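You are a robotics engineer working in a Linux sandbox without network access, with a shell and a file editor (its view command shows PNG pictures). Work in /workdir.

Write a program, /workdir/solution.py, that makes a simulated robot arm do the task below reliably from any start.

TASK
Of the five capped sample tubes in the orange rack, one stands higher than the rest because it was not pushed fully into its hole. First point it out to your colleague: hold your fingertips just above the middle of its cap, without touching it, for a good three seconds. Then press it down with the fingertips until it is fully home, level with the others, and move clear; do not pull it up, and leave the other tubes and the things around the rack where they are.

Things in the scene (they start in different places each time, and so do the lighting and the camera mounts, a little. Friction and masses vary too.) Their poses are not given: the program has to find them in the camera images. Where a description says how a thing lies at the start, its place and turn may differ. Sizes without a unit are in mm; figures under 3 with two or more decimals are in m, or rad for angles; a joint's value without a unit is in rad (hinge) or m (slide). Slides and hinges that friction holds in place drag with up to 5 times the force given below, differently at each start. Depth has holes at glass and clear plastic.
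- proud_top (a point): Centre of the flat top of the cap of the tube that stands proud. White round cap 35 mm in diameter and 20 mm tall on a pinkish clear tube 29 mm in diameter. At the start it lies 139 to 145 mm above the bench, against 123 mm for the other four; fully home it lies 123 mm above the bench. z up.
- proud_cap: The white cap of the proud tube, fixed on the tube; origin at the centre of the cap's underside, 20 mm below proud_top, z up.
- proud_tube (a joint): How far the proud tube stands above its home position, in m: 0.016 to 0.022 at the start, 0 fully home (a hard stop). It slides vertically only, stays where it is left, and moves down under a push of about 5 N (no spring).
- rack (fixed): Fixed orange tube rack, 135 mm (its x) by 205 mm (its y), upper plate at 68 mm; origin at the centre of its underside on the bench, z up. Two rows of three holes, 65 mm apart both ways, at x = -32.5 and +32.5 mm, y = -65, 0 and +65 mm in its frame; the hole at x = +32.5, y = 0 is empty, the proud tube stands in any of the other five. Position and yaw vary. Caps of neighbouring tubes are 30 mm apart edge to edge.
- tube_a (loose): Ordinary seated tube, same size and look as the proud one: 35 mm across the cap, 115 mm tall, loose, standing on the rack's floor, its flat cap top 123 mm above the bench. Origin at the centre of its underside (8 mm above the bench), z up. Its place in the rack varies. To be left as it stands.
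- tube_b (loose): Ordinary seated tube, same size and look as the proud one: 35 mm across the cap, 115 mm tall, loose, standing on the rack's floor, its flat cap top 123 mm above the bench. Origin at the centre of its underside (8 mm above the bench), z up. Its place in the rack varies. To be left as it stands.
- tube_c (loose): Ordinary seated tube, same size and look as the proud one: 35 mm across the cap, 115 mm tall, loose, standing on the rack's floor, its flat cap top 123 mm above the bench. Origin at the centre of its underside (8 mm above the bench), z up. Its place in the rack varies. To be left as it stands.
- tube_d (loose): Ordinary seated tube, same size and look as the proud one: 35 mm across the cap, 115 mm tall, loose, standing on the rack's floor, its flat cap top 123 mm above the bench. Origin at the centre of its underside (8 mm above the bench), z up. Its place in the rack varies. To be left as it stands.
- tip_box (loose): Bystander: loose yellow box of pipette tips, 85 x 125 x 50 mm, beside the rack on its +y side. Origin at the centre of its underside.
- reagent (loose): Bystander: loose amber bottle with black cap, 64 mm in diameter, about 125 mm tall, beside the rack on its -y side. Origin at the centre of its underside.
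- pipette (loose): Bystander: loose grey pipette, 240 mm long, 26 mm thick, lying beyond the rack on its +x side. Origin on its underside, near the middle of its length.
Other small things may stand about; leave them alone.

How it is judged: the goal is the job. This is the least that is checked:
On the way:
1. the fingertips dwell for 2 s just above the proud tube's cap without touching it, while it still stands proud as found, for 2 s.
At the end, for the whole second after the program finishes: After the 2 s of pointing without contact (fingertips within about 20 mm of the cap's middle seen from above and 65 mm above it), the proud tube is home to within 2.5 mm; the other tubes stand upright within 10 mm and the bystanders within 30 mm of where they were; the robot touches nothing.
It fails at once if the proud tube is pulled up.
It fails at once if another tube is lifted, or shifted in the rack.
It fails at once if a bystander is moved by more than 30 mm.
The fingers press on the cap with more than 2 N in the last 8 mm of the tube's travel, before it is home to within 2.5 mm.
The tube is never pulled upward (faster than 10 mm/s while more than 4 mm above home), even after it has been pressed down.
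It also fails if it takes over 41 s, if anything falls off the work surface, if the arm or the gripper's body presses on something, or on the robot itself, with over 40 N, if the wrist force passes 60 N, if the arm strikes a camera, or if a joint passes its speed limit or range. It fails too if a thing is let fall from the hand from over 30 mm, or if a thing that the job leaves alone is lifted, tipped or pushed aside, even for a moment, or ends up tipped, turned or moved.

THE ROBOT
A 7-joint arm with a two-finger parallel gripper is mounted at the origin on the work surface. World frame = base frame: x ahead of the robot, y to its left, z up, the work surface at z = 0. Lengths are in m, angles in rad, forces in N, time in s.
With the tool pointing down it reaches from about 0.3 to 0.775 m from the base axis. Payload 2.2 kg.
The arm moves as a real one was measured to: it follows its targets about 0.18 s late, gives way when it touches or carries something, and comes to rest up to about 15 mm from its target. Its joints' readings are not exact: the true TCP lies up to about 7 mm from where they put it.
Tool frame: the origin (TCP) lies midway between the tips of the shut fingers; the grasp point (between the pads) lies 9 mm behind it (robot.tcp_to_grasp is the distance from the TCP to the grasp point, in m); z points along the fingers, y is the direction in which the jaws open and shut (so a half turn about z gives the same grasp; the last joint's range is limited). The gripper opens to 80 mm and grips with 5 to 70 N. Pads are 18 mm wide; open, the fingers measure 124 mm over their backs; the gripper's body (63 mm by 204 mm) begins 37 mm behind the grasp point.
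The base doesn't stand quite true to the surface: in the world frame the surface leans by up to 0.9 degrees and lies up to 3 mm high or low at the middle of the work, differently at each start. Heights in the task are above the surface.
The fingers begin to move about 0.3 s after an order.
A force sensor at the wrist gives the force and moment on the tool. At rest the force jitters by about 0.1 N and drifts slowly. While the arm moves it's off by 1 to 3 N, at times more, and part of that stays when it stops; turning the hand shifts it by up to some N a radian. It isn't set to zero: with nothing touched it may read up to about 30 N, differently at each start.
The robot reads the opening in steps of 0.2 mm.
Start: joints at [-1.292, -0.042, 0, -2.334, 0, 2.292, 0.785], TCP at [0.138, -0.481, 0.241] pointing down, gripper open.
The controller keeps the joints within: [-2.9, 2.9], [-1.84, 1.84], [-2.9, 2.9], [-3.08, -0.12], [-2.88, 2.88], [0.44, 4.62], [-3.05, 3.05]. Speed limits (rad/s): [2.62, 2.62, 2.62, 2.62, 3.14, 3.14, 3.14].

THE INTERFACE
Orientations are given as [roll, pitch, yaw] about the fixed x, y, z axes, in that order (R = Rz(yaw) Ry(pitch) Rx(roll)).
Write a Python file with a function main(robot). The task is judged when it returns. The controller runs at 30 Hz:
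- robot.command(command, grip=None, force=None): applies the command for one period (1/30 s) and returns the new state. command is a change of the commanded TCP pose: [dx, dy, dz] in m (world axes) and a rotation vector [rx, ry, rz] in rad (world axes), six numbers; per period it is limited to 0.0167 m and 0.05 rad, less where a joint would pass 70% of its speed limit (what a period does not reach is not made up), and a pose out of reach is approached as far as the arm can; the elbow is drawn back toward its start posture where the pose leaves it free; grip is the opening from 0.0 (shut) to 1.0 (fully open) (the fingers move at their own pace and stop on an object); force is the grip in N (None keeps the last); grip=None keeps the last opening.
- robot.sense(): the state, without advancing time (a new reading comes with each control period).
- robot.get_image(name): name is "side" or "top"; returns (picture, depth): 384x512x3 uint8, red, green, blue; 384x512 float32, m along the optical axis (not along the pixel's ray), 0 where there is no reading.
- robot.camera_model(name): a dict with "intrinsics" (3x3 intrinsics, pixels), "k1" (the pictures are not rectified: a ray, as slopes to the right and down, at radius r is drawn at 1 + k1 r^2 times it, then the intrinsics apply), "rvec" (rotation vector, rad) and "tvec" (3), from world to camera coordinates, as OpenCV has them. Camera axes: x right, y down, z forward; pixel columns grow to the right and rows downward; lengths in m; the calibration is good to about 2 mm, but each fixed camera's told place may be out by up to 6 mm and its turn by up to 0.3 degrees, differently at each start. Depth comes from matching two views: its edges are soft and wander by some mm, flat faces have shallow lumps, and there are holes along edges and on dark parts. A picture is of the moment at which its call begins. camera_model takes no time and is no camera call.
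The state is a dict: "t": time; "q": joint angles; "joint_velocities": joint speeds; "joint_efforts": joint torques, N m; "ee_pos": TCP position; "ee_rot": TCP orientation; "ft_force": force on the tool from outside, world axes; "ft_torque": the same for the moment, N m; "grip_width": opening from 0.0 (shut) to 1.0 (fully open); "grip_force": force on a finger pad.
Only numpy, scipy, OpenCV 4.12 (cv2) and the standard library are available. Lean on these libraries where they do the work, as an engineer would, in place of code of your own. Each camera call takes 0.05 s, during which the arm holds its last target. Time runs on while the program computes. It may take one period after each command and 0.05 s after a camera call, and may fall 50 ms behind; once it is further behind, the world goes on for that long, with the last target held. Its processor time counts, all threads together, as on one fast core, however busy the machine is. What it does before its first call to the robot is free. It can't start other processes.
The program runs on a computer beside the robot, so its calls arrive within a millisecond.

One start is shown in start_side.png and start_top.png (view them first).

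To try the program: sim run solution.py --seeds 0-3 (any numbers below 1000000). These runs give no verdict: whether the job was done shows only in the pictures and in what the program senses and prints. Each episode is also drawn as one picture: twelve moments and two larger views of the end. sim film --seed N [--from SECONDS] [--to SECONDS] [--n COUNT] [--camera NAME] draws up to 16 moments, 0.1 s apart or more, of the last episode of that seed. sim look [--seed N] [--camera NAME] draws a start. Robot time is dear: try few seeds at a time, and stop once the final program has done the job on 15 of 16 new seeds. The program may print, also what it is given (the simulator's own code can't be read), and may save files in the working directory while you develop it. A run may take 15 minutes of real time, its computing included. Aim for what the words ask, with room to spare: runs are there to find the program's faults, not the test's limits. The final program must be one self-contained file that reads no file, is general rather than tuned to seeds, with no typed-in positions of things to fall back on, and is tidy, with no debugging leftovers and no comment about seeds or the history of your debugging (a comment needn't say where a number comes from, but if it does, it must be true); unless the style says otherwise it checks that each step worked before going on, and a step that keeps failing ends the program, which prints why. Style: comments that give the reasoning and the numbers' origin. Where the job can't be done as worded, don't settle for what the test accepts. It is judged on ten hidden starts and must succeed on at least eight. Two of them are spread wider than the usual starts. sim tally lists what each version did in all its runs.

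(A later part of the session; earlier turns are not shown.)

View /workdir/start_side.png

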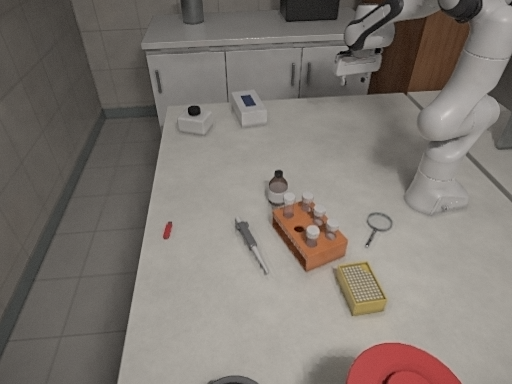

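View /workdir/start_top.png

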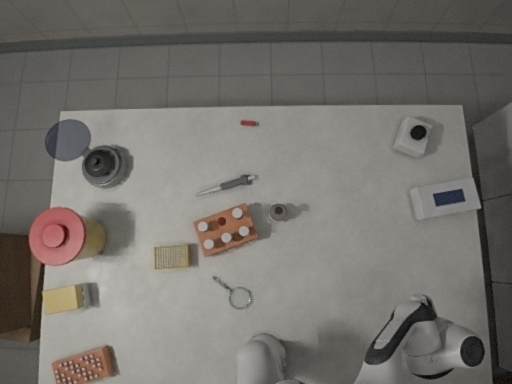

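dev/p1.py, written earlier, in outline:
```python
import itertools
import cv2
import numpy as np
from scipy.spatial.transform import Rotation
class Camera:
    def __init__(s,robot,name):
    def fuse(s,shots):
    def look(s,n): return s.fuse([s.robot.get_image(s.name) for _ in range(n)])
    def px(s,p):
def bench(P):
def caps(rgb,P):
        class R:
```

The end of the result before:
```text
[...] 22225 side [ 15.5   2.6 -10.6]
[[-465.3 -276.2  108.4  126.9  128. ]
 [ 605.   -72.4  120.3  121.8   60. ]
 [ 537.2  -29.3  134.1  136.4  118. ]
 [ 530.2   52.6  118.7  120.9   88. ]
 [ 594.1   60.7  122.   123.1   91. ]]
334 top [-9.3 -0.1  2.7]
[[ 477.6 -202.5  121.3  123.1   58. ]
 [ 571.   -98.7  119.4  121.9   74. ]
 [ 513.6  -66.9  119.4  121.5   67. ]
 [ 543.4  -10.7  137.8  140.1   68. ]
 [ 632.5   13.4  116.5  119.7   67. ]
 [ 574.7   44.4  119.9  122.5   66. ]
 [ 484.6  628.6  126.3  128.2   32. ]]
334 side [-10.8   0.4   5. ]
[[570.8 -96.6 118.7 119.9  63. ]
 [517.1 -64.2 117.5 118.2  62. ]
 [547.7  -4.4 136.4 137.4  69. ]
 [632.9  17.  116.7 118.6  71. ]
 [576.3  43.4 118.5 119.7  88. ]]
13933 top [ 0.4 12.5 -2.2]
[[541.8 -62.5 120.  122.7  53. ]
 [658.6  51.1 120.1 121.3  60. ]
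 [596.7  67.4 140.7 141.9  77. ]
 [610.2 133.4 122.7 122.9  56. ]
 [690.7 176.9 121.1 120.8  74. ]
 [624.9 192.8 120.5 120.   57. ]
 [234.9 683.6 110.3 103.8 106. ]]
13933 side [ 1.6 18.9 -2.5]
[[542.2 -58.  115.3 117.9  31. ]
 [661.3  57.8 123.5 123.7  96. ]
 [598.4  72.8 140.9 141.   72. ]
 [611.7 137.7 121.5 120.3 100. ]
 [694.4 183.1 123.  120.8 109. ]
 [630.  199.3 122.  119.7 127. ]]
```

```bash
cd /workdir; sed '/^if __name__/,$d' dev/p1.py > dev/t1.py; cat >> dev/t1.py <<'E'
import pickle
def main(robot):
    top,side=Camera(robot,'top'),Camera(robot,'side')
    D={'top_m':top.m,'side_m':side.m}
    s=robot.command(np.zeros(6),grip=0.,force=20)
    D['top']=[robot.get_image('top') for _ in range(6)]
    D['side']=[robot.get_image('side') for _ in range(6)]
    o,c=caps(*top.fuse(D['top']));o=o[abs(o[:,1])<.5]
    cap=o[np.argmax(o[:,3]),:3];print(cap,robot.sense()['t']);D['cap']=cap
    log=[];cmd=s['ee_pos'].copy();rot=Rotation.from_euler('xyz',s['ee_rot'])
    def step(d,r=np.zeros(3)):
        nonlocal cmd
        s=robot.command(np.r_[d,r]);cmd=cmd+d
        log.append(np.r_[s['t'],cmd,s['ee_pos'],s['ft_force'],s['ft_torque'],s['ee_rot'],s['q']]);return s
    def move(p,T,r=np.zeros(3)):
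        u=np.linspace(0,1,int(T*30)+1);w=np.diff(u**3*(10-15*u+6*u*u));d=p-cmd
        for x in w: step(d*x,r*x)
    def wait(T):
        for _ in range(int(T*30)): s=step(np.zeros(3))
        return s
    goal=Rotation.from_euler('xyz',[np.pi,0,-np.pi/2])
    move(np.r_[cap[:2],.25],3.5,(goal*rot.inv()).as_rotvec())
    p=cap+[0,0,.03]
    move(p,1.5);s=wait(.7)
    for i in range(45): s=step(np.clip((p-s['ee_pos'])*.06,-.001,.001))
    wait(.3)
    D['hs']=robot.sense()
    D['hside']=[robot.get_image('side') for _ in range(8)]
    D['htop']=[robot.get_image('top') for _ in range(4)]
    s=wait(.5);f0=s['ft_force']
    for i in range(300):
        s=step(np.array([0,0,-.0005]))
        if s['ft_force'][2]-f0[2]>33:break
    wait(1)
    D['ps']=robot.sense()
    D['pside']=[robot.get_image('side') for _ in range(4)]
    move(cmd+[0,0,.12],2);wait(.5)
    D['log']=np.array(log)
    pickle.dump(D,open('/workdir/dev/h_%d.pkl'%int(abs(top.m['tvec'][0])*1e6),'wb'))
E
sim run dev/t1.py --seeds 0-3; ls pics
```

```text
seed 0: ran (20.33 s)
  peaks (forces smoothed over 0.04 s; joint_speed as a share of its limit): {'wrist_N': 36.15, 'joint_speed': 0.21}
  printed:
    [ 0.50637925 -0.19079844  0.14351511] 0.6333
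seed 1: ran (19.9 s)
  peaks (forces smoothed over 0.04 s; joint_speed as a share of its limit): {'wrist_N': 36.66, 'joint_speed': 0.34}
  printed:
    [0.48901134 0.19491119 0.1340219 ] 0.6333
seed 2: ran (19.63 s)
  peaks (forces smoothed over 0.04 s; joint_speed as a share of its limit): {'wrist_N': 36.46, 'joint_speed': 0.23}
  printed:
    [ 0.46212049 -0.0766752   0.13706995] 0.6333
seed 3: ran (20.73 s)
  peaks (forces smoothed over 0.04 s; joint_speed as a share of its limit): {'wrist_N': 36.57, 'joint_speed': 0.26}
  printed:
    [ 0.53077441 -0.02371499  0.14503264] 0.6333
seed 0 drawn, picture: /workdir/pics/film_10_0.png
seed 1 drawn, picture: /workdir/pics/film_10_1.png
seed 2 drawn, picture: /workdir/pics/film_10_2.png
seed 3 drawn, picture: /workdir/pics/film_10_3.png
4 run
film_10_0.png
film_10_1.png
film_10_2.png
film_10_3.png
```

View /workdir/pics/film_10_0.png

```bash
cd /workdir; cat > dev/v2.py <<'E'
import pickle,sys;sys.path.insert(0,'dev')
from p1 import *
np.set_printoptions(precision=1,suppress=True,linewidth=160)
cols=[]
for f in ['21479','53076','64386','22225']:
    d=pickle.load(open(f'dev/h_{f}.pkl','rb'))
    class R:
        def camera_model(s,n):return d[n+'_m']
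    C=Camera(R(),'side');u,v=C.px(d['hs']['ee_pos'])[0].astype(int)
    sl=np.s_[v-40:v+24,u-40:u+40]
    rgb,P=C.fuse(d['hside']);rgb2,_=C.fuse(d['pside'])
    z=cv2.applyColorMap(np.clip(np.nan_to_num((P[...,1]-d['hs']['ee_pos'][1])/.12+.5)*255,0,255).astype(np.uint8),cv2.COLORMAP_TURBO);z[np.isnan(P[...,1])]=0
    im=cv2.resize(np.vstack([rgb[sl][...,::-1],z[sl],rgb2[sl][...,::-1]]),None,fx=6,fy=6,interpolation=cv2.INTER_NEAREST)
    q=(C.px(d['hs']['ee_pos'])[0]-[u-40,v-40]+.5)*6
    for k in(0,1):cv2.circle(im,(int(q[0]),int(q[1])+384*k),3,(0,0,255),-1)
    cols.append(im)
    L=d['log'];print(f,d['cap']*1e3)
    if f in('21479','53076'):
      for r in L[100::8]:print('%.2f'%r[0],(r[1:4]-d['cap'])*1e3,(r[4:7]-d['cap'])*1e3,r[7:10]-L[0,7:10],(r[10:13]-L[0,10:13])*100,np.degrees(r[13:16]))
cv2.imwrite('dev/h.png',np.hstack(cols))
E
python3 dev/v2.py
```

View /workdir/dev/h.png

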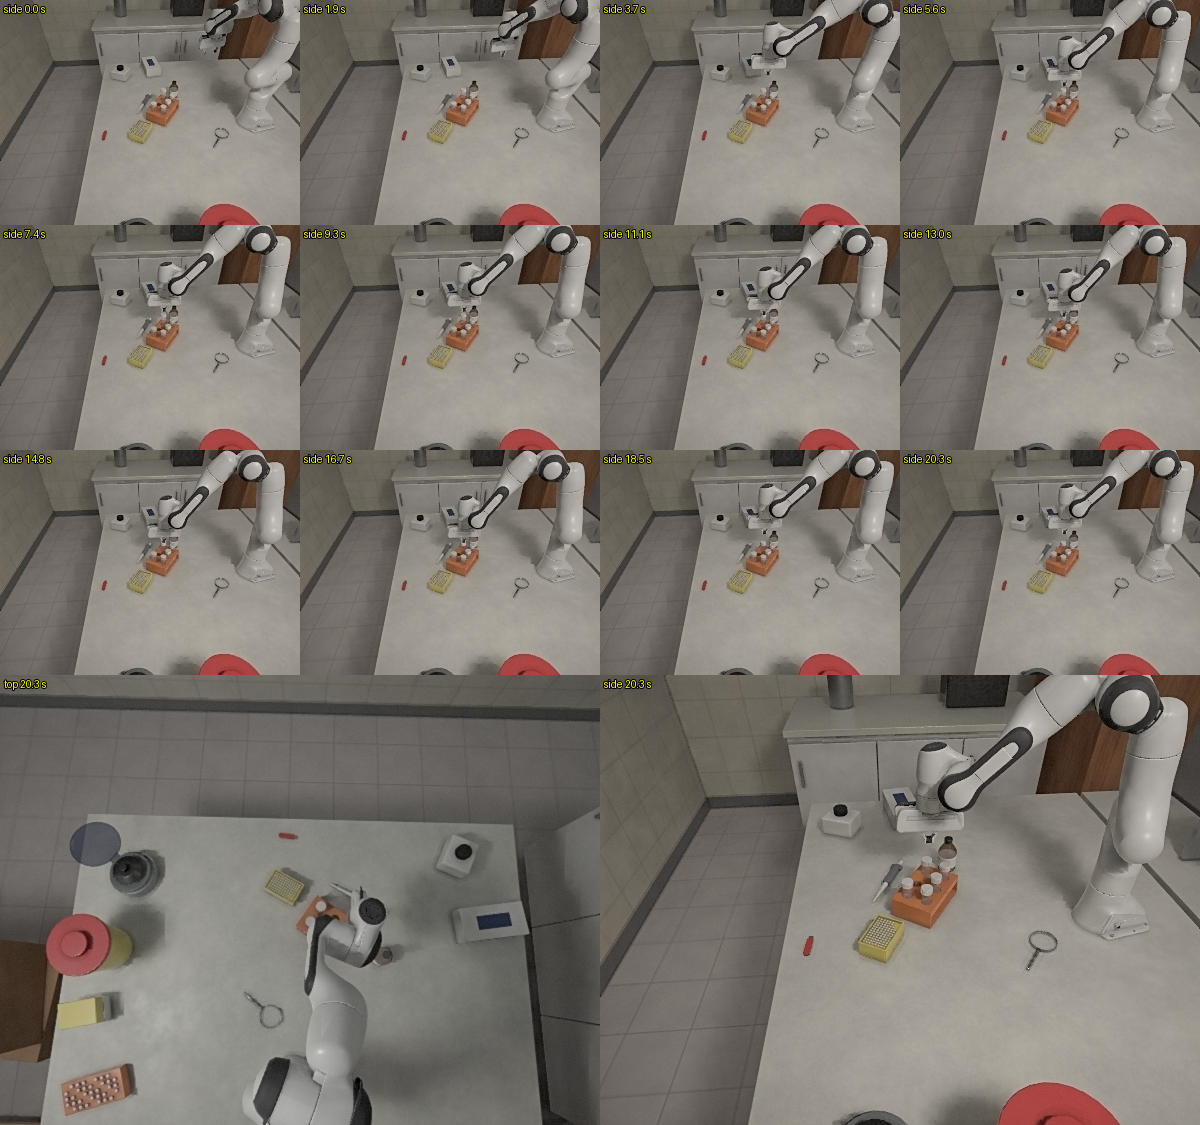

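```text
21479 [ 506.4 -190.8  143.5]
4.00 [ -0.2  -0.2 106.5] [ -8.4   3.6 107.2] [0.9 0.  0. ] [-2.5 -6.8  1.5] [-179.1    0.4  -89.2]
4.27 [ -0.   0. 106.] [ -5.8   4.2 107. ] [ 1.3 -0.4  0.1] [-4.5 -5.6  0.3] [-179.1    0.5  -89.4]
4.53 [-0.   0.  97.2] [ -6.    3.9 105.5] [ 1.2 -0.2  0.2] [-4.  -6.7  2.1] [-179.3    0.5  -89.4]
4.80 [-0.   0.  76.1] [-6.1  3.9 95.2] [ 0.8 -0.4  0.2] [-5.5 -6.5  1.5] [-179.9    0.9  -89.5]
5.07 [-0.   0.  51.4] [-2.   2.2 73.2] [ 1.4 -0.7 -0.3] [-7.6 -9.9  1.1] [179.9   1.  -89.5]
5.33 [-0.   0.  34.4] [-0.6  1.7 48.4] [ 1.2 -0.4 -0.4] [-4.8 -8.3  0.4] [179.8   1.2 -89.5]
5.60 [-0.  0. 30.] [-0.   1.8 35.2] [ 1.  -0.3 -0. ] [-4.7 -9.5  0.9] [179.8   1.2 -89.5]
5.87 [-0.  0. 30.] [ 0.2  1.5 33.7] [ 1.2 -0.3  0.2] [-4.6 -8.9  0.1] [179.7   1.1 -89.5]
6.13 [-0.  0. 30.] [ 0.2  1.3 33.5] [ 1.1 -0.3  0. ] [-4.4 -9.5  1.1] [179.7   0.9 -89.5]
6.40 [-0.  -0.1 29.6] [ 0.1  1.  33.4] [ 1.2 -0.3  0. ] [-3.9 -9.7 -0.3] [179.6   0.8 -89.5]
6.67 [-0.1 -0.5 28. ] [ 0.1  0.5 33.3] [ 1.3 -0.3  0.1] [-3.5 -8.8  0.4] [179.6   0.7 -89.5]
6.93 [-0.1 -0.7 26.6] [-0.1  0.  32.4] [ 1.1 -0.2  0.3] [-3.3 -9.7  0.4] [179.6   0.6 -89.5]
7.20 [-0.  -0.6 25.7] [-0.1 -0.1 30.9] [ 1.1 -0.2  0. ] [-2.7 -9.6  0.8] [179.6   0.5 -89.5]
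7.47 [ 0.  -0.6 25.4] [-0.  -0.3 30.3] [ 1.2 -0.4  0. ] [-3.7 -9.6  1.2] [179.5   0.4 -89.5]
7.73 [ 0.  -0.4 25.4] [-0.  -0.3 30.1] [ 1.3 -0.2  0. ] [ -2.7 -10.5   1.1] [179.5   0.4 -89.5]
8.00 [ 0.  -0.4 25.3] [-0.  -0.3 30.1] [ 1.3 -0.2  0.1] [-1.8 -8.9  1.6] [179.5   0.3 -89.5]
8.87 [ 0.  -0.4 25.3] [-0.1 -0.5 30. ] [ 1.3 -0.3  0. ] [ -2.  -11.2   1.1] [179.5   0.2 -89.5]
9.13 [ 0.  -0.4 25.3] [-0.1 -0.6 30. ] [ 1.2 -0.3  0.1] [ -3.8 -10.    0.2] [179.4   0.2 -89.5]
9.40 [ 0.  -0.4 22.8] [-0.1 -0.6 29.8] [ 1.2 -0.4  0.3] [-1.6 -9.9  1.1] [179.4   0.1 -89.5]
9.67 [ 0.  -0.4 18.8] [-0.3 -0.6 26.4] [ 1.1 -0.6  0.2] [ -2.7 -10.1   0.9] [179.4   0.1 -89.4]
9.93 [ 0.  -0.4 14.8] [-0.3 -0.6 22. ] [ 1.  -0.3  0.1] [ -2.5 -10.9   1.1] [179.4   0.1 -89.4]
10.20 [ 0.  -0.4 10.8] [-0.2 -0.7 18. ] [ 1.1 -0.2 -0.1] [ -3.1 -10.1   1.5] [179.4   0.1 -89.4]
10.47 [ 0.  -0.4  6.8] [-0.2 -0.7 14. ] [ 1.4 -0.1  0.1] [ -2.  -11.3   1.5] [179.4   0.1 -89.4]
10.73 [ 0.  -0.4  2.8] [-0.1 -0.7 10. ] [ 1.2 -0.5  0.1] [-2.8 -9.9  0.9] [179.4   0.  -89.4]
11.00 [ 0.  -0.4 -1.2] [-0.1 -0.8  6. ] [ 1.3 -0.3 -0.1] [ -1.4 -10.9   1.4] [179.4   0.  -89.4]
11.27 [ 0.  -0.4 -5.2] [ 0.1 -0.8  5.1] [-0.7  0.3  3.5] [13.5 26.3  2.1] [179.4  -0.  -89.4]
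11.53 [ 0.  -0.4 -9.2] [ 0.2 -0.8  5. ] [-2.4  0.9  7.9] [29.9 61.8  1.1] [179.5  -0.1 -89.4]
11.80 [  0.   -0.4 -13.2] [ 0.2 -0.9  4.9] [-3.8  1.6 11.4] [44.  96.5  2. ] [179.5  -0.1 -89.4]
12.07 [  0.   -0.4 -17.2] [ 0.1 -0.8  4.4] [-2.9  1.3 11.4] [37.7 86.4  0.7] [179.6  -0.2 -89.4]
12.33 [  0.   -0.4 -21.2] [ 0.1 -0.7  3.6] [-2.2  1.3 11.7] [33.1 75.8 -0.2] [179.9  -0.3 -89.4]
12.60 [  0.   -0.4 -25.2] [ 0.1 -0.7  1.1] [-1.9  1.4 11.9] [34.  73.7 -0.9] [180.   -0.3 -89.4]
12.87 [  0.   -0.4 -29.2] [ 0.2 -0.6 -3.2] [-2.1  1.1 11.7] [34.5 74.   0.1] [180.   -0.3 -89.4]
13.13 [  0.   -0.4 -33.2] [ 0.2 -0.5 -7.3] [-2.1  1.2 11.9] [35.3 75.2 -1.3] [179.9  -0.3 -89.4]
13.40 [  0.   -0.4 -37.2] [  0.3  -0.4 -11.4] [-2.2  1.3 11.7] [35.5 73.8 -0.3] [179.9  -0.3 -89.3]
13.67 [  0.   -0.4 -41.2] [  0.3  -0.4 -15.5] [-2.   1.2 11.6] [36.4 74.  -0.5] [179.9  -0.3 -89.3]
13.93 [  0.   -0.4 -45.2] [  0.4  -0.3 -16.9] [-4.5  2.4 16.9] [ 58.3 130.9  -0.4] [179.9  -0.3 -89.3]
14.20 [  0.   -0.4 -49.2] [  0.4  -0.3 -17. ] [-5.2  2.6 19.2] [ 62.6 147.8   0.4] [179.9  -0.3 -89.3]
14.47 [  0.   -0.4 -53.2] [  0.4  -0.3 -17. ] [-6.7  3.1 22.7] [ 77.3 181.4  -0.1] [180.   -0.3 -89.3]
14.73 [  0.   -0.4 -57.2] [  0.4  -0.3 -17.1] [-8.   3.6 26. ] [ 88.5 213.2   0.6] [-180.    -0.4  -89.3]
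15.00 [  0.   -0.4 -61.2] [  0.5  -0.4 -17.1] [-9.5  4.1 29.2] [100.9 246.5  -1. ] [-180.    -0.4  -89.3]
15.27 [  0.   -0.4 -65.2] [  0.5  -0.4 -17.2] [-10.8   4.6  32.5] [112.9 277.1   0.5] [-179.9   -0.4  -89.3]
15.53 [  0.   -0.4 -66.2] [  0.5  -0.4 -17.2] [-11.2   4.7  33.7] [116.4 286.7   0.3] [-179.9   -0.4  -89.3]
15.80 [  0.   -0.4 -66.2] [  0.5  -0.3 -17.2] [-11.2   4.7  33.6] [117.4 287.3  -1.5] [-179.9   -0.4  -89.3]
16.07 [  0.   -0.4 -66.2] [  0.5  -0.3 -17.2] [-11.1   4.7  33.6] [116.4 285.9  -0.6] [-179.9   -0.4  -89.3]
16.33 [  0.   -0.4 -66.2] [  0.5  -0.3 -17.2] [-11.2   4.7  33.7] [117.5 287.5  -0.9] [-179.9   -0.4  -89.3]
16.80 [  0.   -0.4 -63.9] [  0.5  -0.3 -17.2] [-10.9   4.7  33. ] [116.  282.2   0.4] [-179.9   -0.4  -89.3]
17.07 [  0.   -0.4 -51.5] [  0.5  -0.3 -17.1] [-9.2  4.  27.1] [101.2 242.2  -1. ] [-179.9   -0.4  -89.3]
17.33 [  0.   -0.4 -28.1] [  0.5  -0.3 -16.8] [-5.5  2.6 14.4] [ 66.9 150.4   0.1] [-179.8   -0.5  -89.3]
17.60 [ 0.  -0.4  1.3] [  0.2  -0.4 -16.1] [ 1.1 -0.4 -0.9] [-0.2 -9.9  2.4] [-179.9   -0.4  -89.3]
17.87 [ 0.  -0.4 28.7] [-0.5 -1.3  2.9] [ 1.4  0.1 -0.5] [ 0.7 -9.1  1.2] [180.   -0.5 -89.4]
18.13 [ 0.  -0.4 46.9] [-0.8 -1.5 31.9] [ 0.7 -0.4  0.1] [ 0.9 -8.5  1.3] [-179.9   -0.7  -89.4]
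18.40 [ 0.  -0.4 53.5] [-1.7 -1.3 46.3] [ 1.2 -0.2  0.2] [ 0.9 -7.1  1.8] [-179.9   -0.8  -89.4]
18.67 [ 0.  -0.4 53.8] [-2.  -1.2 48.9] [ 1.1 -0.3 -0.2] [-0.1 -7.7  0.9] [-180.    -0.8  -89.4]
18.93 [ 0.  -0.4 53.8] [-2.  -1.1 48.9] [ 1.2 -0.3 -0.2] [ 0.5 -7.7  0.9] [-180.    -0.7  -89.4]
53076 [489.  194.9 134. ]
4.00 [ -0.2  -0.4 116. ] [ -9.7  -7.3 116.7] [-0.5 -0.1 -0.5] [-0.2 -6.9  1.4] [-179.6    0.2  -89.2]
4.27 [  0.   -0.  115.5] [ -5.5  -2.6 115.6] [-0.4 -0.6 -0.2] [-4.3 -6.   1.3] [-179.7    0.6  -89.5]
4.53 [  0.   -0.  105.5] [ -5.5  -2.4 114.3] [-0.5 -0.5  0.1] [-5.4 -6.9  1.3] [-179.8    0.6  -89.6]
4.80 [ 0.  -0.  81.9] [ -4.8  -2.2 103.6] [-0.5 -0.5  0.5] [-5.7 -5.4  2.1] [179.6   0.4 -89.6]
5.07 [ 0.  -0.  54.1] [-1.1 -1.2 78.4] [-0.7 -0.7  0. ] [-5.4 -8.1  2.5] [179.3   0.6 -89.6]
5.33 [ 0. -0. 35.] [-0.6 -0.8 50.3] [-0.8 -0.7 -0.4] [-4.1 -9.4  1.6] [179.1   0.6 -89.6]
5.60 [ 0. -0. 30.] [-0.3 -0.1 35.3] [-0.6 -0.3 -0.6] [-4.7 -8.7  1.8] [179.    0.7 -89.6]
5.87 [ 0. -0. 30.] [ 0.2 -0.1 32.9] [-0.4 -0.5 -0.1] [-4.8 -8.2  0.9] [179.1   0.5 -89.6]
6.13 [ 0. -0. 30.] [ 0.4 -0.4 32.1] [-0.5 -0.4 -0.1] [-4.2 -8.   2.2] [179.2   0.2 -89.5]
6.40 [-0.1  0.1 29.8] [ 0.7 -0.9 31.4] [-0.7 -0.3  0.1] [-3.6 -7.9  2.1] [179.3  -0.1 -89.5]
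6.67 [-0.5  0.6 29.3] [ 0.9 -1.  30.9] [-0.5 -0.4  0.1] [-3.4 -6.7  0.5] [179.4  -0.3 -89.4]
6.93 [-0.9  1.1 29. ] [ 0.8 -0.9 30.4] [-0.5 -0.3 -0.1] [-1.1 -7.4  0.6] [179.5  -0.5 -89.4]
7.20 [-1.3  1.4 28.9] [ 0.9 -0.7 30. ] [-0.5 -0.5 -0. ] [-1.6 -6.5  2.6] [179.6  -0.7 -89.3]
7.47 [-1.7  1.7 28.9] [ 0.7 -0.3 29.7] [-0.5 -0.6  0.2] [-0.7 -7.4  1.6] [179.6  -0.8 -89.3]
7.73 [-2.   1.8 29.2] [ 0.5  0.1 29.4] [-0.5 -0.5  0.2] [-1.2 -6.5  1.9] [179.6  -0.8 -89.5]
8.00 [-2.   1.8 29.3] [ 0.4  0.3 29.1] [-0.4 -0.5  0.2] [-0.6 -5.9  2.3] [179.6  -0.8 -89.6]
8.87 [-2.   1.8 29.3] [ 0.4  0.3 28.9] [-0.6 -0.5  0.1] [-1.2 -7.3  1.4] [179.6  -0.8 -89.7]
9.13 [-2.   1.8 29.3] [ 0.4  0.3 28.8] [-0.5 -0.5  0.1] [-0.5 -5.4  1.7] [179.6  -0.9 -89.8]
9.40 [-2.   1.8 26.8] [ 0.4  0.5 28.7] [-0.6 -0.5 -0. ] [ 0.4 -6.8  1.4] [179.6  -0.9 -89.9]
9.67 [-2.   1.8 22.8] [ 0.4  0.4 28.2] [-0.4 -0.5  0.1] [-0.1 -7.7  2.7] [179.7  -0.9 -90. ]
9.93 [-2.   1.8 18.8] [-0.5  0.1 25.8] [-0.5 -0.4 -0.1] [-1.1 -6.5  1.7] [179.8  -0.9 -90. ]
10.20 [-2.   1.8 14.8] [-0.7  0.1 21.7] [-0.3 -0.4  0.2] [-0.2 -7.3  2. ] [179.8  -0.9 -90. ]
10.47 [-2.   1.8 10.8] [-0.7  0.1 17.6] [-0.4 -0.5  0. ] [-0.5 -6.   1.1] [179.8  -0.9 -90.1]
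10.73 [-2.   1.8  6.8] [-0.7  0.2 13.6] [-0.5 -0.5 -0.1] [-1.3 -8.4  2.4] [179.8  -0.8 -90.1]
11.00 [-2.   1.8  2.8] [-0.5  0.4 11.6] [-2.  -1.2  2.9] [-16.5  27.5   2.9] [179.8  -0.8 -90.1]
11.27 [-2.   1.8 -1.2] [-0.5  0.4 11.5] [-3.5 -1.7  7.3] [-28.7  62.4   1.9] [179.9  -0.8 -90.2]
11.53 [-2.   1.8 -5.2] [-0.4  0.4 11.5] [-5.2 -2.5 11.3] [-44.1 101.9   3.4] [179.9  -0.9 -90.2]
11.80 [-2.   1.8 -9.2] [-0.5  0.5 11. ] [-4.9 -2.2 11.5] [-40.7  93.2   4.5] [-180.    -0.8  -90.2]
12.07 [ -2.    1.8 -13.2] [-0.5  0.5 10.2] [-4.1 -2.1 11.5] [-35.4  79.6   3.4] [-179.7   -0.7  -90.3]
12.33 [ -2.    1.8 -17.2] [-0.6  0.5  8.2] [-3.9 -2.1 11.8] [-34.2  77.7   3.5] [-179.6   -0.6  -90.3]
12.60 [ -2.    1.8 -21.2] [-0.7  0.6  4.1] [-4.1 -1.7 11.9] [-32.9  78.6   3.3] [-179.6   -0.6  -90.3]
12.87 [ -2.    1.8 -25.2] [-0.7  0.7 -0.2] [-3.9 -1.9 11.6] [-34.8  78.6   2.9] [-179.6   -0.6  -90.3]
13.13 [ -2.    1.8 -29.2] [-0.8  0.7 -4.2] [-4.1 -1.8 12. ] [-35.9  79.4   2.4] [-179.6   -0.6  -90.4]
13.40 [ -2.    1.8 -33.2] [-0.7  0.8 -7.5] [-6.4 -3.1 16.2] [-59.7 133.4   2.8] [-179.6   -0.6  -90.4]
13.67 [ -2.    1.8 -37.2] [-0.7  0.8 -7.5] [-6.7 -3.  18. ] [-59.3 141.2   4.5] [-179.6   -0.6  -90.4]
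13.93 [ -2.    1.8 -41.2] [-0.7  0.9 -7.6] [-8.4 -3.6 21.7] [-75.9 176.9   4.6] [-179.6   -0.6  -90.4]
14.20 [ -2.    1.8 -45.2] [-0.7  0.9 -7.7] [-9.9 -4.2 25.4] [-89.6 211.5   5.9] [-179.5   -0.6  -90.4]
14.47 [ -2.    1.8 -49.2] [-0.6  0.9 -7.8] [-11.5  -4.8  28.8] [-103.4  245.1    5.4] [-179.5   -0.5  -90.5]
14.73 [ -2.    1.8 -53.2] [-0.6  1.  -7.8] [-12.7  -5.3  31.8] [-113.6  270.4    5.3] [-179.4   -0.5  -90.5]
15.00 [ -2.    1.8 -55.7] [-0.6  1.  -7.9] [-13.4  -5.7  34. ] [-119.6  288.4    7. ] [-179.3   -0.5  -90.5]
15.27 [ -2.    1.8 -55.7] [-0.6  1.  -7.9] [-13.5  -5.7  34. ] [-119.   287.1    7.1] [-179.3   -0.5  -90.5]
15.53 [ -2.    1.8 -55.7] [-0.6  1.  -7.9] [-13.4  -5.7  33.9] [-120.2  284.9    5.9] [-179.3   -0.5  -90.5]
15.80 [ -2.    1.8 -55.7] [-0.7  1.  -7.9] [-13.4  -5.8  33.9] [-120.8  286.5    6. ] [-179.3   -0.4  -90.6]
16.27 [ -2.    1.8 -55.1] [-0.6  1.  -7.9] [-13.5  -5.8  33.8] [-120.6  284.5    7.6] [-179.3   -0.4  -90.6]
16.53 [ -2.    1.8 -47.1] [-0.6  1.  -7.8] [-12.4  -5.3  30.4] [-112.3  261.9    3.3] [-179.3   -0.4  -90.6]
16.80 [ -2.    1.8 -27.5] [-0.6  1.  -7.6] [-9.6 -4.2 20.2] [-86.5 196.7   3.4] [-179.3   -0.4  -90.6]
17.07 [-2.   1.8  0.5] [-0.8  0.8 -7.2] [-1.7 -1.   2.8] [-13.   18.3   1.9] [-179.3   -0.4  -90.7]
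17.33 [-2.   1.8 29.6] [-1.6  0.3  2.2] [-0.8 -0.9 -1.5] [-1.8 -5.8  2.4] [-179.6   -0.6  -90.7]
17.60 [-2.   1.8 51.9] [-0.8  0.4 32.2] [-0.8 -0.4  0.3] [-0.8 -5.5  1.3] [-179.4   -0.7  -90.8]
17.87 [-2.   1.8 62.7] [-1.7  0.1 52.5] [-0.2 -0.4  0.3] [-1.3 -4.6  1.3] [-179.3   -0.7  -90.8]
18.13 [-2.   1.8 64.3] [-2.2 -0.1 58.7] [-0.6 -0.5  0.1] [-1.8 -3.5  3.2] [-179.3   -0.7  -90.9]
18.40 [-2.   1.8 64.3] [-2.3 -0.2 58.9] [-0.4 -0.6 -0.1] [-0.3 -4.4  2.5] [-179.3   -0.8  -90.9]
64386 [462.1 -76.7 137.1]
22225 [530.8 -23.7 145. ]
```

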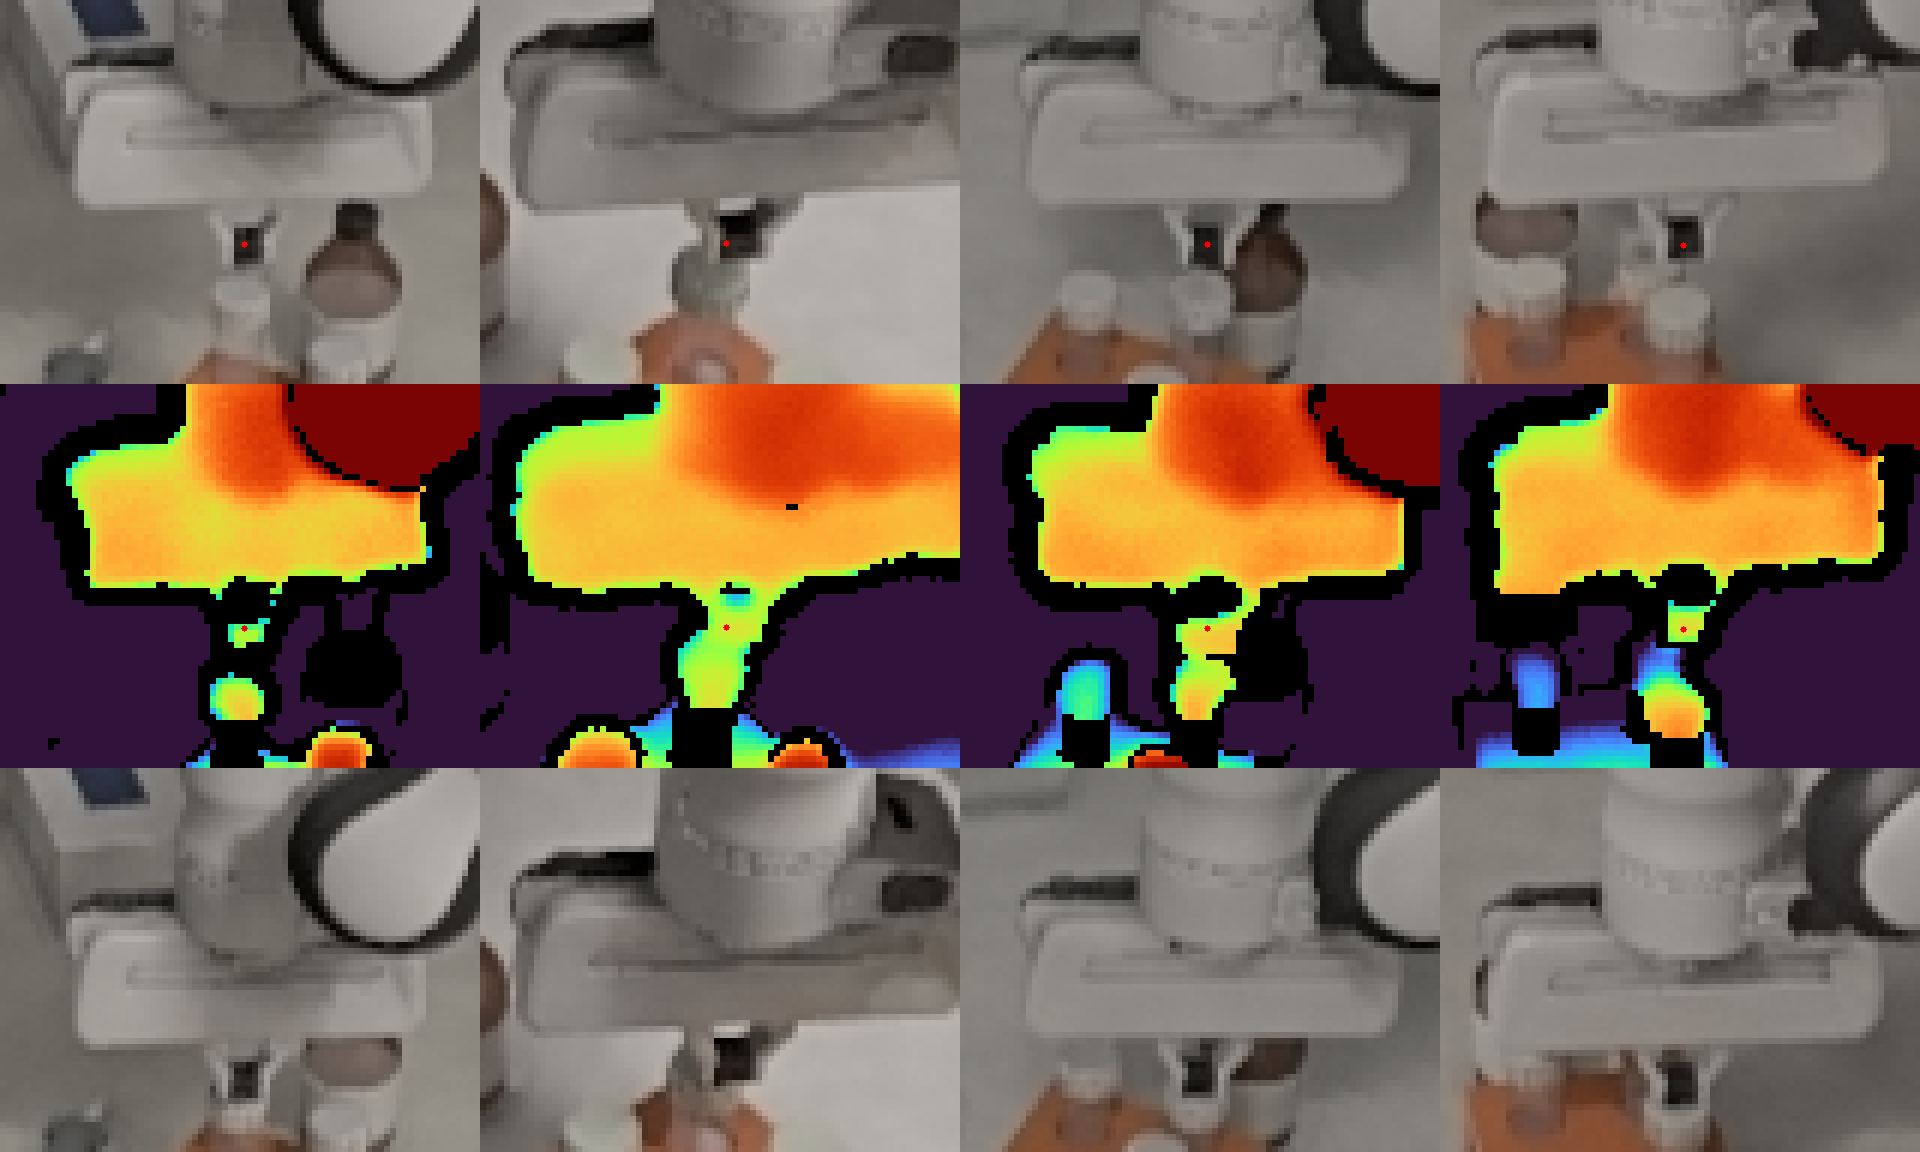

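```bash
cd /workdir; cat > dev/v3.py <<'E'
import pickle,sys;sys.path.insert(0,'dev')
from p1 import *
np.set_printoptions(precision=1,suppress=True,linewidth=200)
cols=[]
def sc(a,b,c=None,S=2000,W=480):
    im=np.full((W,W,3),255,np.uint8)
    for g in np.arange(-.12,.121,.02):
        k=int(W/2+g*S);col=(150,150,255) if abs(g)<1e-6 else (225,225,225)
        cv2.line(im,(k,0),(k,W),col);cv2.line(im,(0,k),(W,k),col)
    for x,y in zip(a,b): cv2.circle(im,(int(W/2+x*S),int(W/2-y*S)),1,(0,0,0),-1)
    return im
for f in ['21479','53076','64386','22225']:
    d=pickle.load(open(f'dev/h_{f}.pkl','rb'))
    class R:
        def camera_model(s,n):return d[n+'_m']
    C=Camera(R(),'side');s=d['hs']
    rgb,P=C.fuse(d['hside']);p=P.reshape(-1,3)-s['ee_pos']
    p=p[(abs(p[:,0])<.125)&(abs(p[:,1])<.07)&(p[:,2]>-.06)&(p[:,2]<.16)]
    q=p[abs(p[:,0])<.09];b=p[(p[:,2]>.04)&(p[:,2]<.1)]
    rgb,P=C.fuse(d['side']);r=P.reshape(-1,3)-d['cap'];r=r[(np.hypot(r[:,0],r[:,1])<.04)&(r[:,2]>-.05)]
    cols.append(np.vstack([sc(q[:,1],q[:,2]-.06),sc(b[:,0],b[:,1]),sc(r[:,1],r[:,2],S=4000)]))
    L=d['log'];fz=L[:,9]-L[np.searchsorted(L[:,0],9.2),9];i=np.argmax((fz>3)&(L[:,0]>9.2));print(f,'contact',(L[i,4:7]-d['cap'])*1e3,'end',(d['ps']['ee_pos']-d['cap'])*1e3,s['q'],np.median(fz[i+30:i+55]))
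    u,v=C.px(s['ee_pos'])[0].round().astype(int);print(C.px(s['ee_pos']),u,v);print(cv2.cvtColor(C.fuse(d['hside'])[0],cv2.COLOR_RGB2GRAY)[v-8:v+7,u-8:u+10])
cv2.imwrite('dev/h.png',np.hstack(cols))
E
python3 dev/v3.py
```

View /workdir/dev/h.png

```text
21479 contact [-0.1 -0.8  5.1] end [  0.5  -0.3 -17.2] [-0.4  0.2  0.1 -2.2 -0.   2.4  2. ] 11.582321088932874
[[274.3 135.3]] 274 135
[[155 151 147 148 146 147 147 146 144 142 141 140 140 140 142 145 145 143]
 [145 141 138 139 138 139 139 138 137 136 138 138 132 127 132 134 135 133]
 [123 122 124 131 134 137 135 135 135 138 140 139 130 120 132 133 134 134]
 [118 119 128 141 145 139 138 139 140 142 143 139 111 106 127 142 139 135]
 [118 120 132 151 154 136 139 142 144 147 145 123  82  87 126 143 138 137]
 [119 119 124 146 157 146 135 116 120 114 112  85  89 112 144 143 137 137]
 [119 120 120 131 155 162 140  50  54  17  31  65 108 146 148 138 137 139]
 [120 120 119 123 145 166 159  32  41  19  36  73 151 156 141 137 138 140]
 [120 119 119 120 131 161 156  40  46  36  44  79 165 157 135 135 137 139]
 [118 118 117 117 125 153 145  38  38  32  42  66 147 155 137 135 137 138]
 [117 118 117 118 124 153 145  28  28  25  38  70 150 151 137 136 138 139]
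 [117 117 116 117 123 148 138  38  48  56  64  87 140 138 136 136 137 140]
 [117 117 118 117 119 129 124  82  86 102 109 115 120 123 134 135 137 139]
 [118 118 116 116 116 115 121 116 115 125 127 123 114 126 132 134 136 137]
 [118 117 117 117 127 131 136 134 135 134 135 123 112 123 128 131 136 137]]
53076 contact [-0.7  0.3 11.6] end [-0.6  1.  -7.9] [ 0.2  0.2  0.2 -2.3 -0.1  2.4  2.8] 11.564648116944207
[[295.5 218. ]] 296 218
[[116 117 117 116 117 117 116 114 115 117 124 126 127 110 108 112 115 115]
 [129 105 107 109 107 109 121 154 156 159 163 162 136  73  75  87 104 104]
 [159 113  98 105 109 103 123 165 163 160 154 145  99  40  45  57  82  93]
 [174 135  97 106 111  90  94  98  92  82  60  32  26  44  44  45  75 103]
 [174 158 120 107 108  93  67   0   0   1   3   4  22  44  49  71 109 125]
 [174 175 157 121 113 120  92  21   2   5   4   8  15  44  71 108 129 153]
 [174 177 177 150 109 126 123  58   5   6   8  10  26  71 120 135 153 176]
 [175 177 178 157  98 125 139  69  30  35  35  32  38  76 136 151 177 182]
 [174 161 151 134  97 122 139  48  41  45  45  42  41  68 126 157 183 179]
 [146 118 101 101  99 124 131  31  37  42  32  35  40  73 124 157 182 178]
 [ 91  91  90  91 101 130 124  31  37  48  54  58  78  98 137 167 180 178]
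 [ 77  92  89  92  99 121 115  74  82  92 112 128 157 158 166 177 178 177]
 [ 79  96  96  92  98 104 101 100 107 117 133 151 188 182 180 178 177 175]
 [ 80  96  97  95 101 103 104 102 110 115 129 147 180 180 178 176 176 175]
 [ 83  95  98 103 101 104 107 109 116 124 137 151 179 179 177 175 175 175]]
64386 contact [0.3 0.1 7.7] end [  0.7   0.8 -14. ] [-0.3  0.   0.1 -2.5  0.   2.5  2.2] 5.242080105024555
[[290.8 157.3]] 291 157
[[140 141 139 139 139 139 138 139 138 139 139 139 139 139 140 140 143 144]
 [126 126 124 127 127 121 120 120 119 116 118 120 122 127 124 128 126 115]
 [107 120 115 119 120  99  92  93  89  89  91  96 103 121 119 123 114  43]
 [100 133 133 130 121  95  85  87  87  89  93  95 100 122 131 133 117  10]
 [ 95 127 139 135 100  85  84  88  88  88  91  98 101 120 138 131  92  17]
 [ 92 107 139 142 102  70  60  62  64  64  80 105 114 134 134 100  37  24]
 [ 92  95 126 147 137  86  14  23  16  28  67 109 136 141 111  41  23  27]
 [ 91  91 104 140 152 130  21  27  23  27  64 126 147 121  60  31  42  39]
 [ 92  90  93 122 154 136  27  32  30  35  65 143 146  73  27  32  50  48]
 [ 94  92  93 111 153 106  31  33  30  32  66 146 138  25  26  41  49  48]
 [ 94  95  94 110 149  80  26  26  28  28  64 147 133  36  42  52  55  51]
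 [ 96  95  97 109 142  66  37  36  26  28  62 141 118  47  51  60  60  57]
 [ 99  97  96  95 111  87  86  74  47  43  50 103  76  49  52  63  60  60]
 [103 102  95 100 100 111 118 110 103 102  84  43  48  50  56  63  66  64]
 [111 109 110 123 124 120 120 119 127 132 123  84  48  51  61  64  67  66]]
22225 contact [ 0.3 -1.  -1.6] end [  0.9  -0.3 -23.6] [-0.2  0.2  0.1 -2.3 -0.   2.4  2.3] 9.554626771240327
[[268.  156.3]] 268 156
[[130 131 127 125 125 120 127 126 124 124 122 124 121 115 113 111 102 103]
 [110 127 118 116 122 108 125 126 127 129 129 128 115 111 113 121 113 105]
 [100 140 131 121 122 108 129 133 133 135 133 124 107 112 126 129 119 111]
 [ 97 138 140 131 103  97 110 115 114 112 112 119 113 121 136 125 114 113]
 [ 96 126 140 139 109  82  56  61  53  47  57 107 122 131 127 114 113 116]
 [ 99 121 133 139 133  98  30   9   8  14  29  90 137 134 118 111 114 115]
 [114 122 131 135 141 128  61  20  20  25  31  81 153 133 115 115 115 115]
 [127 123 131 135 147 139  63  29  31  34  36  68 151 131 114 115 115 113]
 [121 115 118 126 152 140  53  28  31  39  36  62 139 127 114 115 115 115]
 [109  98  98 108 150 134  46  24  26  37  32  61 138 127 115 114 114 114]
 [108  94  92 104 144 130  32  23  42  53  57  74 134 121 112 111 112 111]
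 [113 105 104 111 135 128  93  90  82  94  98  98 120 109 110 109 108 107]
 [120 125 123 125 129 130 130 124 103 114 112 110 107 107 108 108 106 103]
 [129 131 130 128 128 128 126 113  92 112 110 108 107 106 107 106 104 101]
 [138 139 134 132 125 121 106  92  89 111 110 108 107 107 106 106 104 100]]
```

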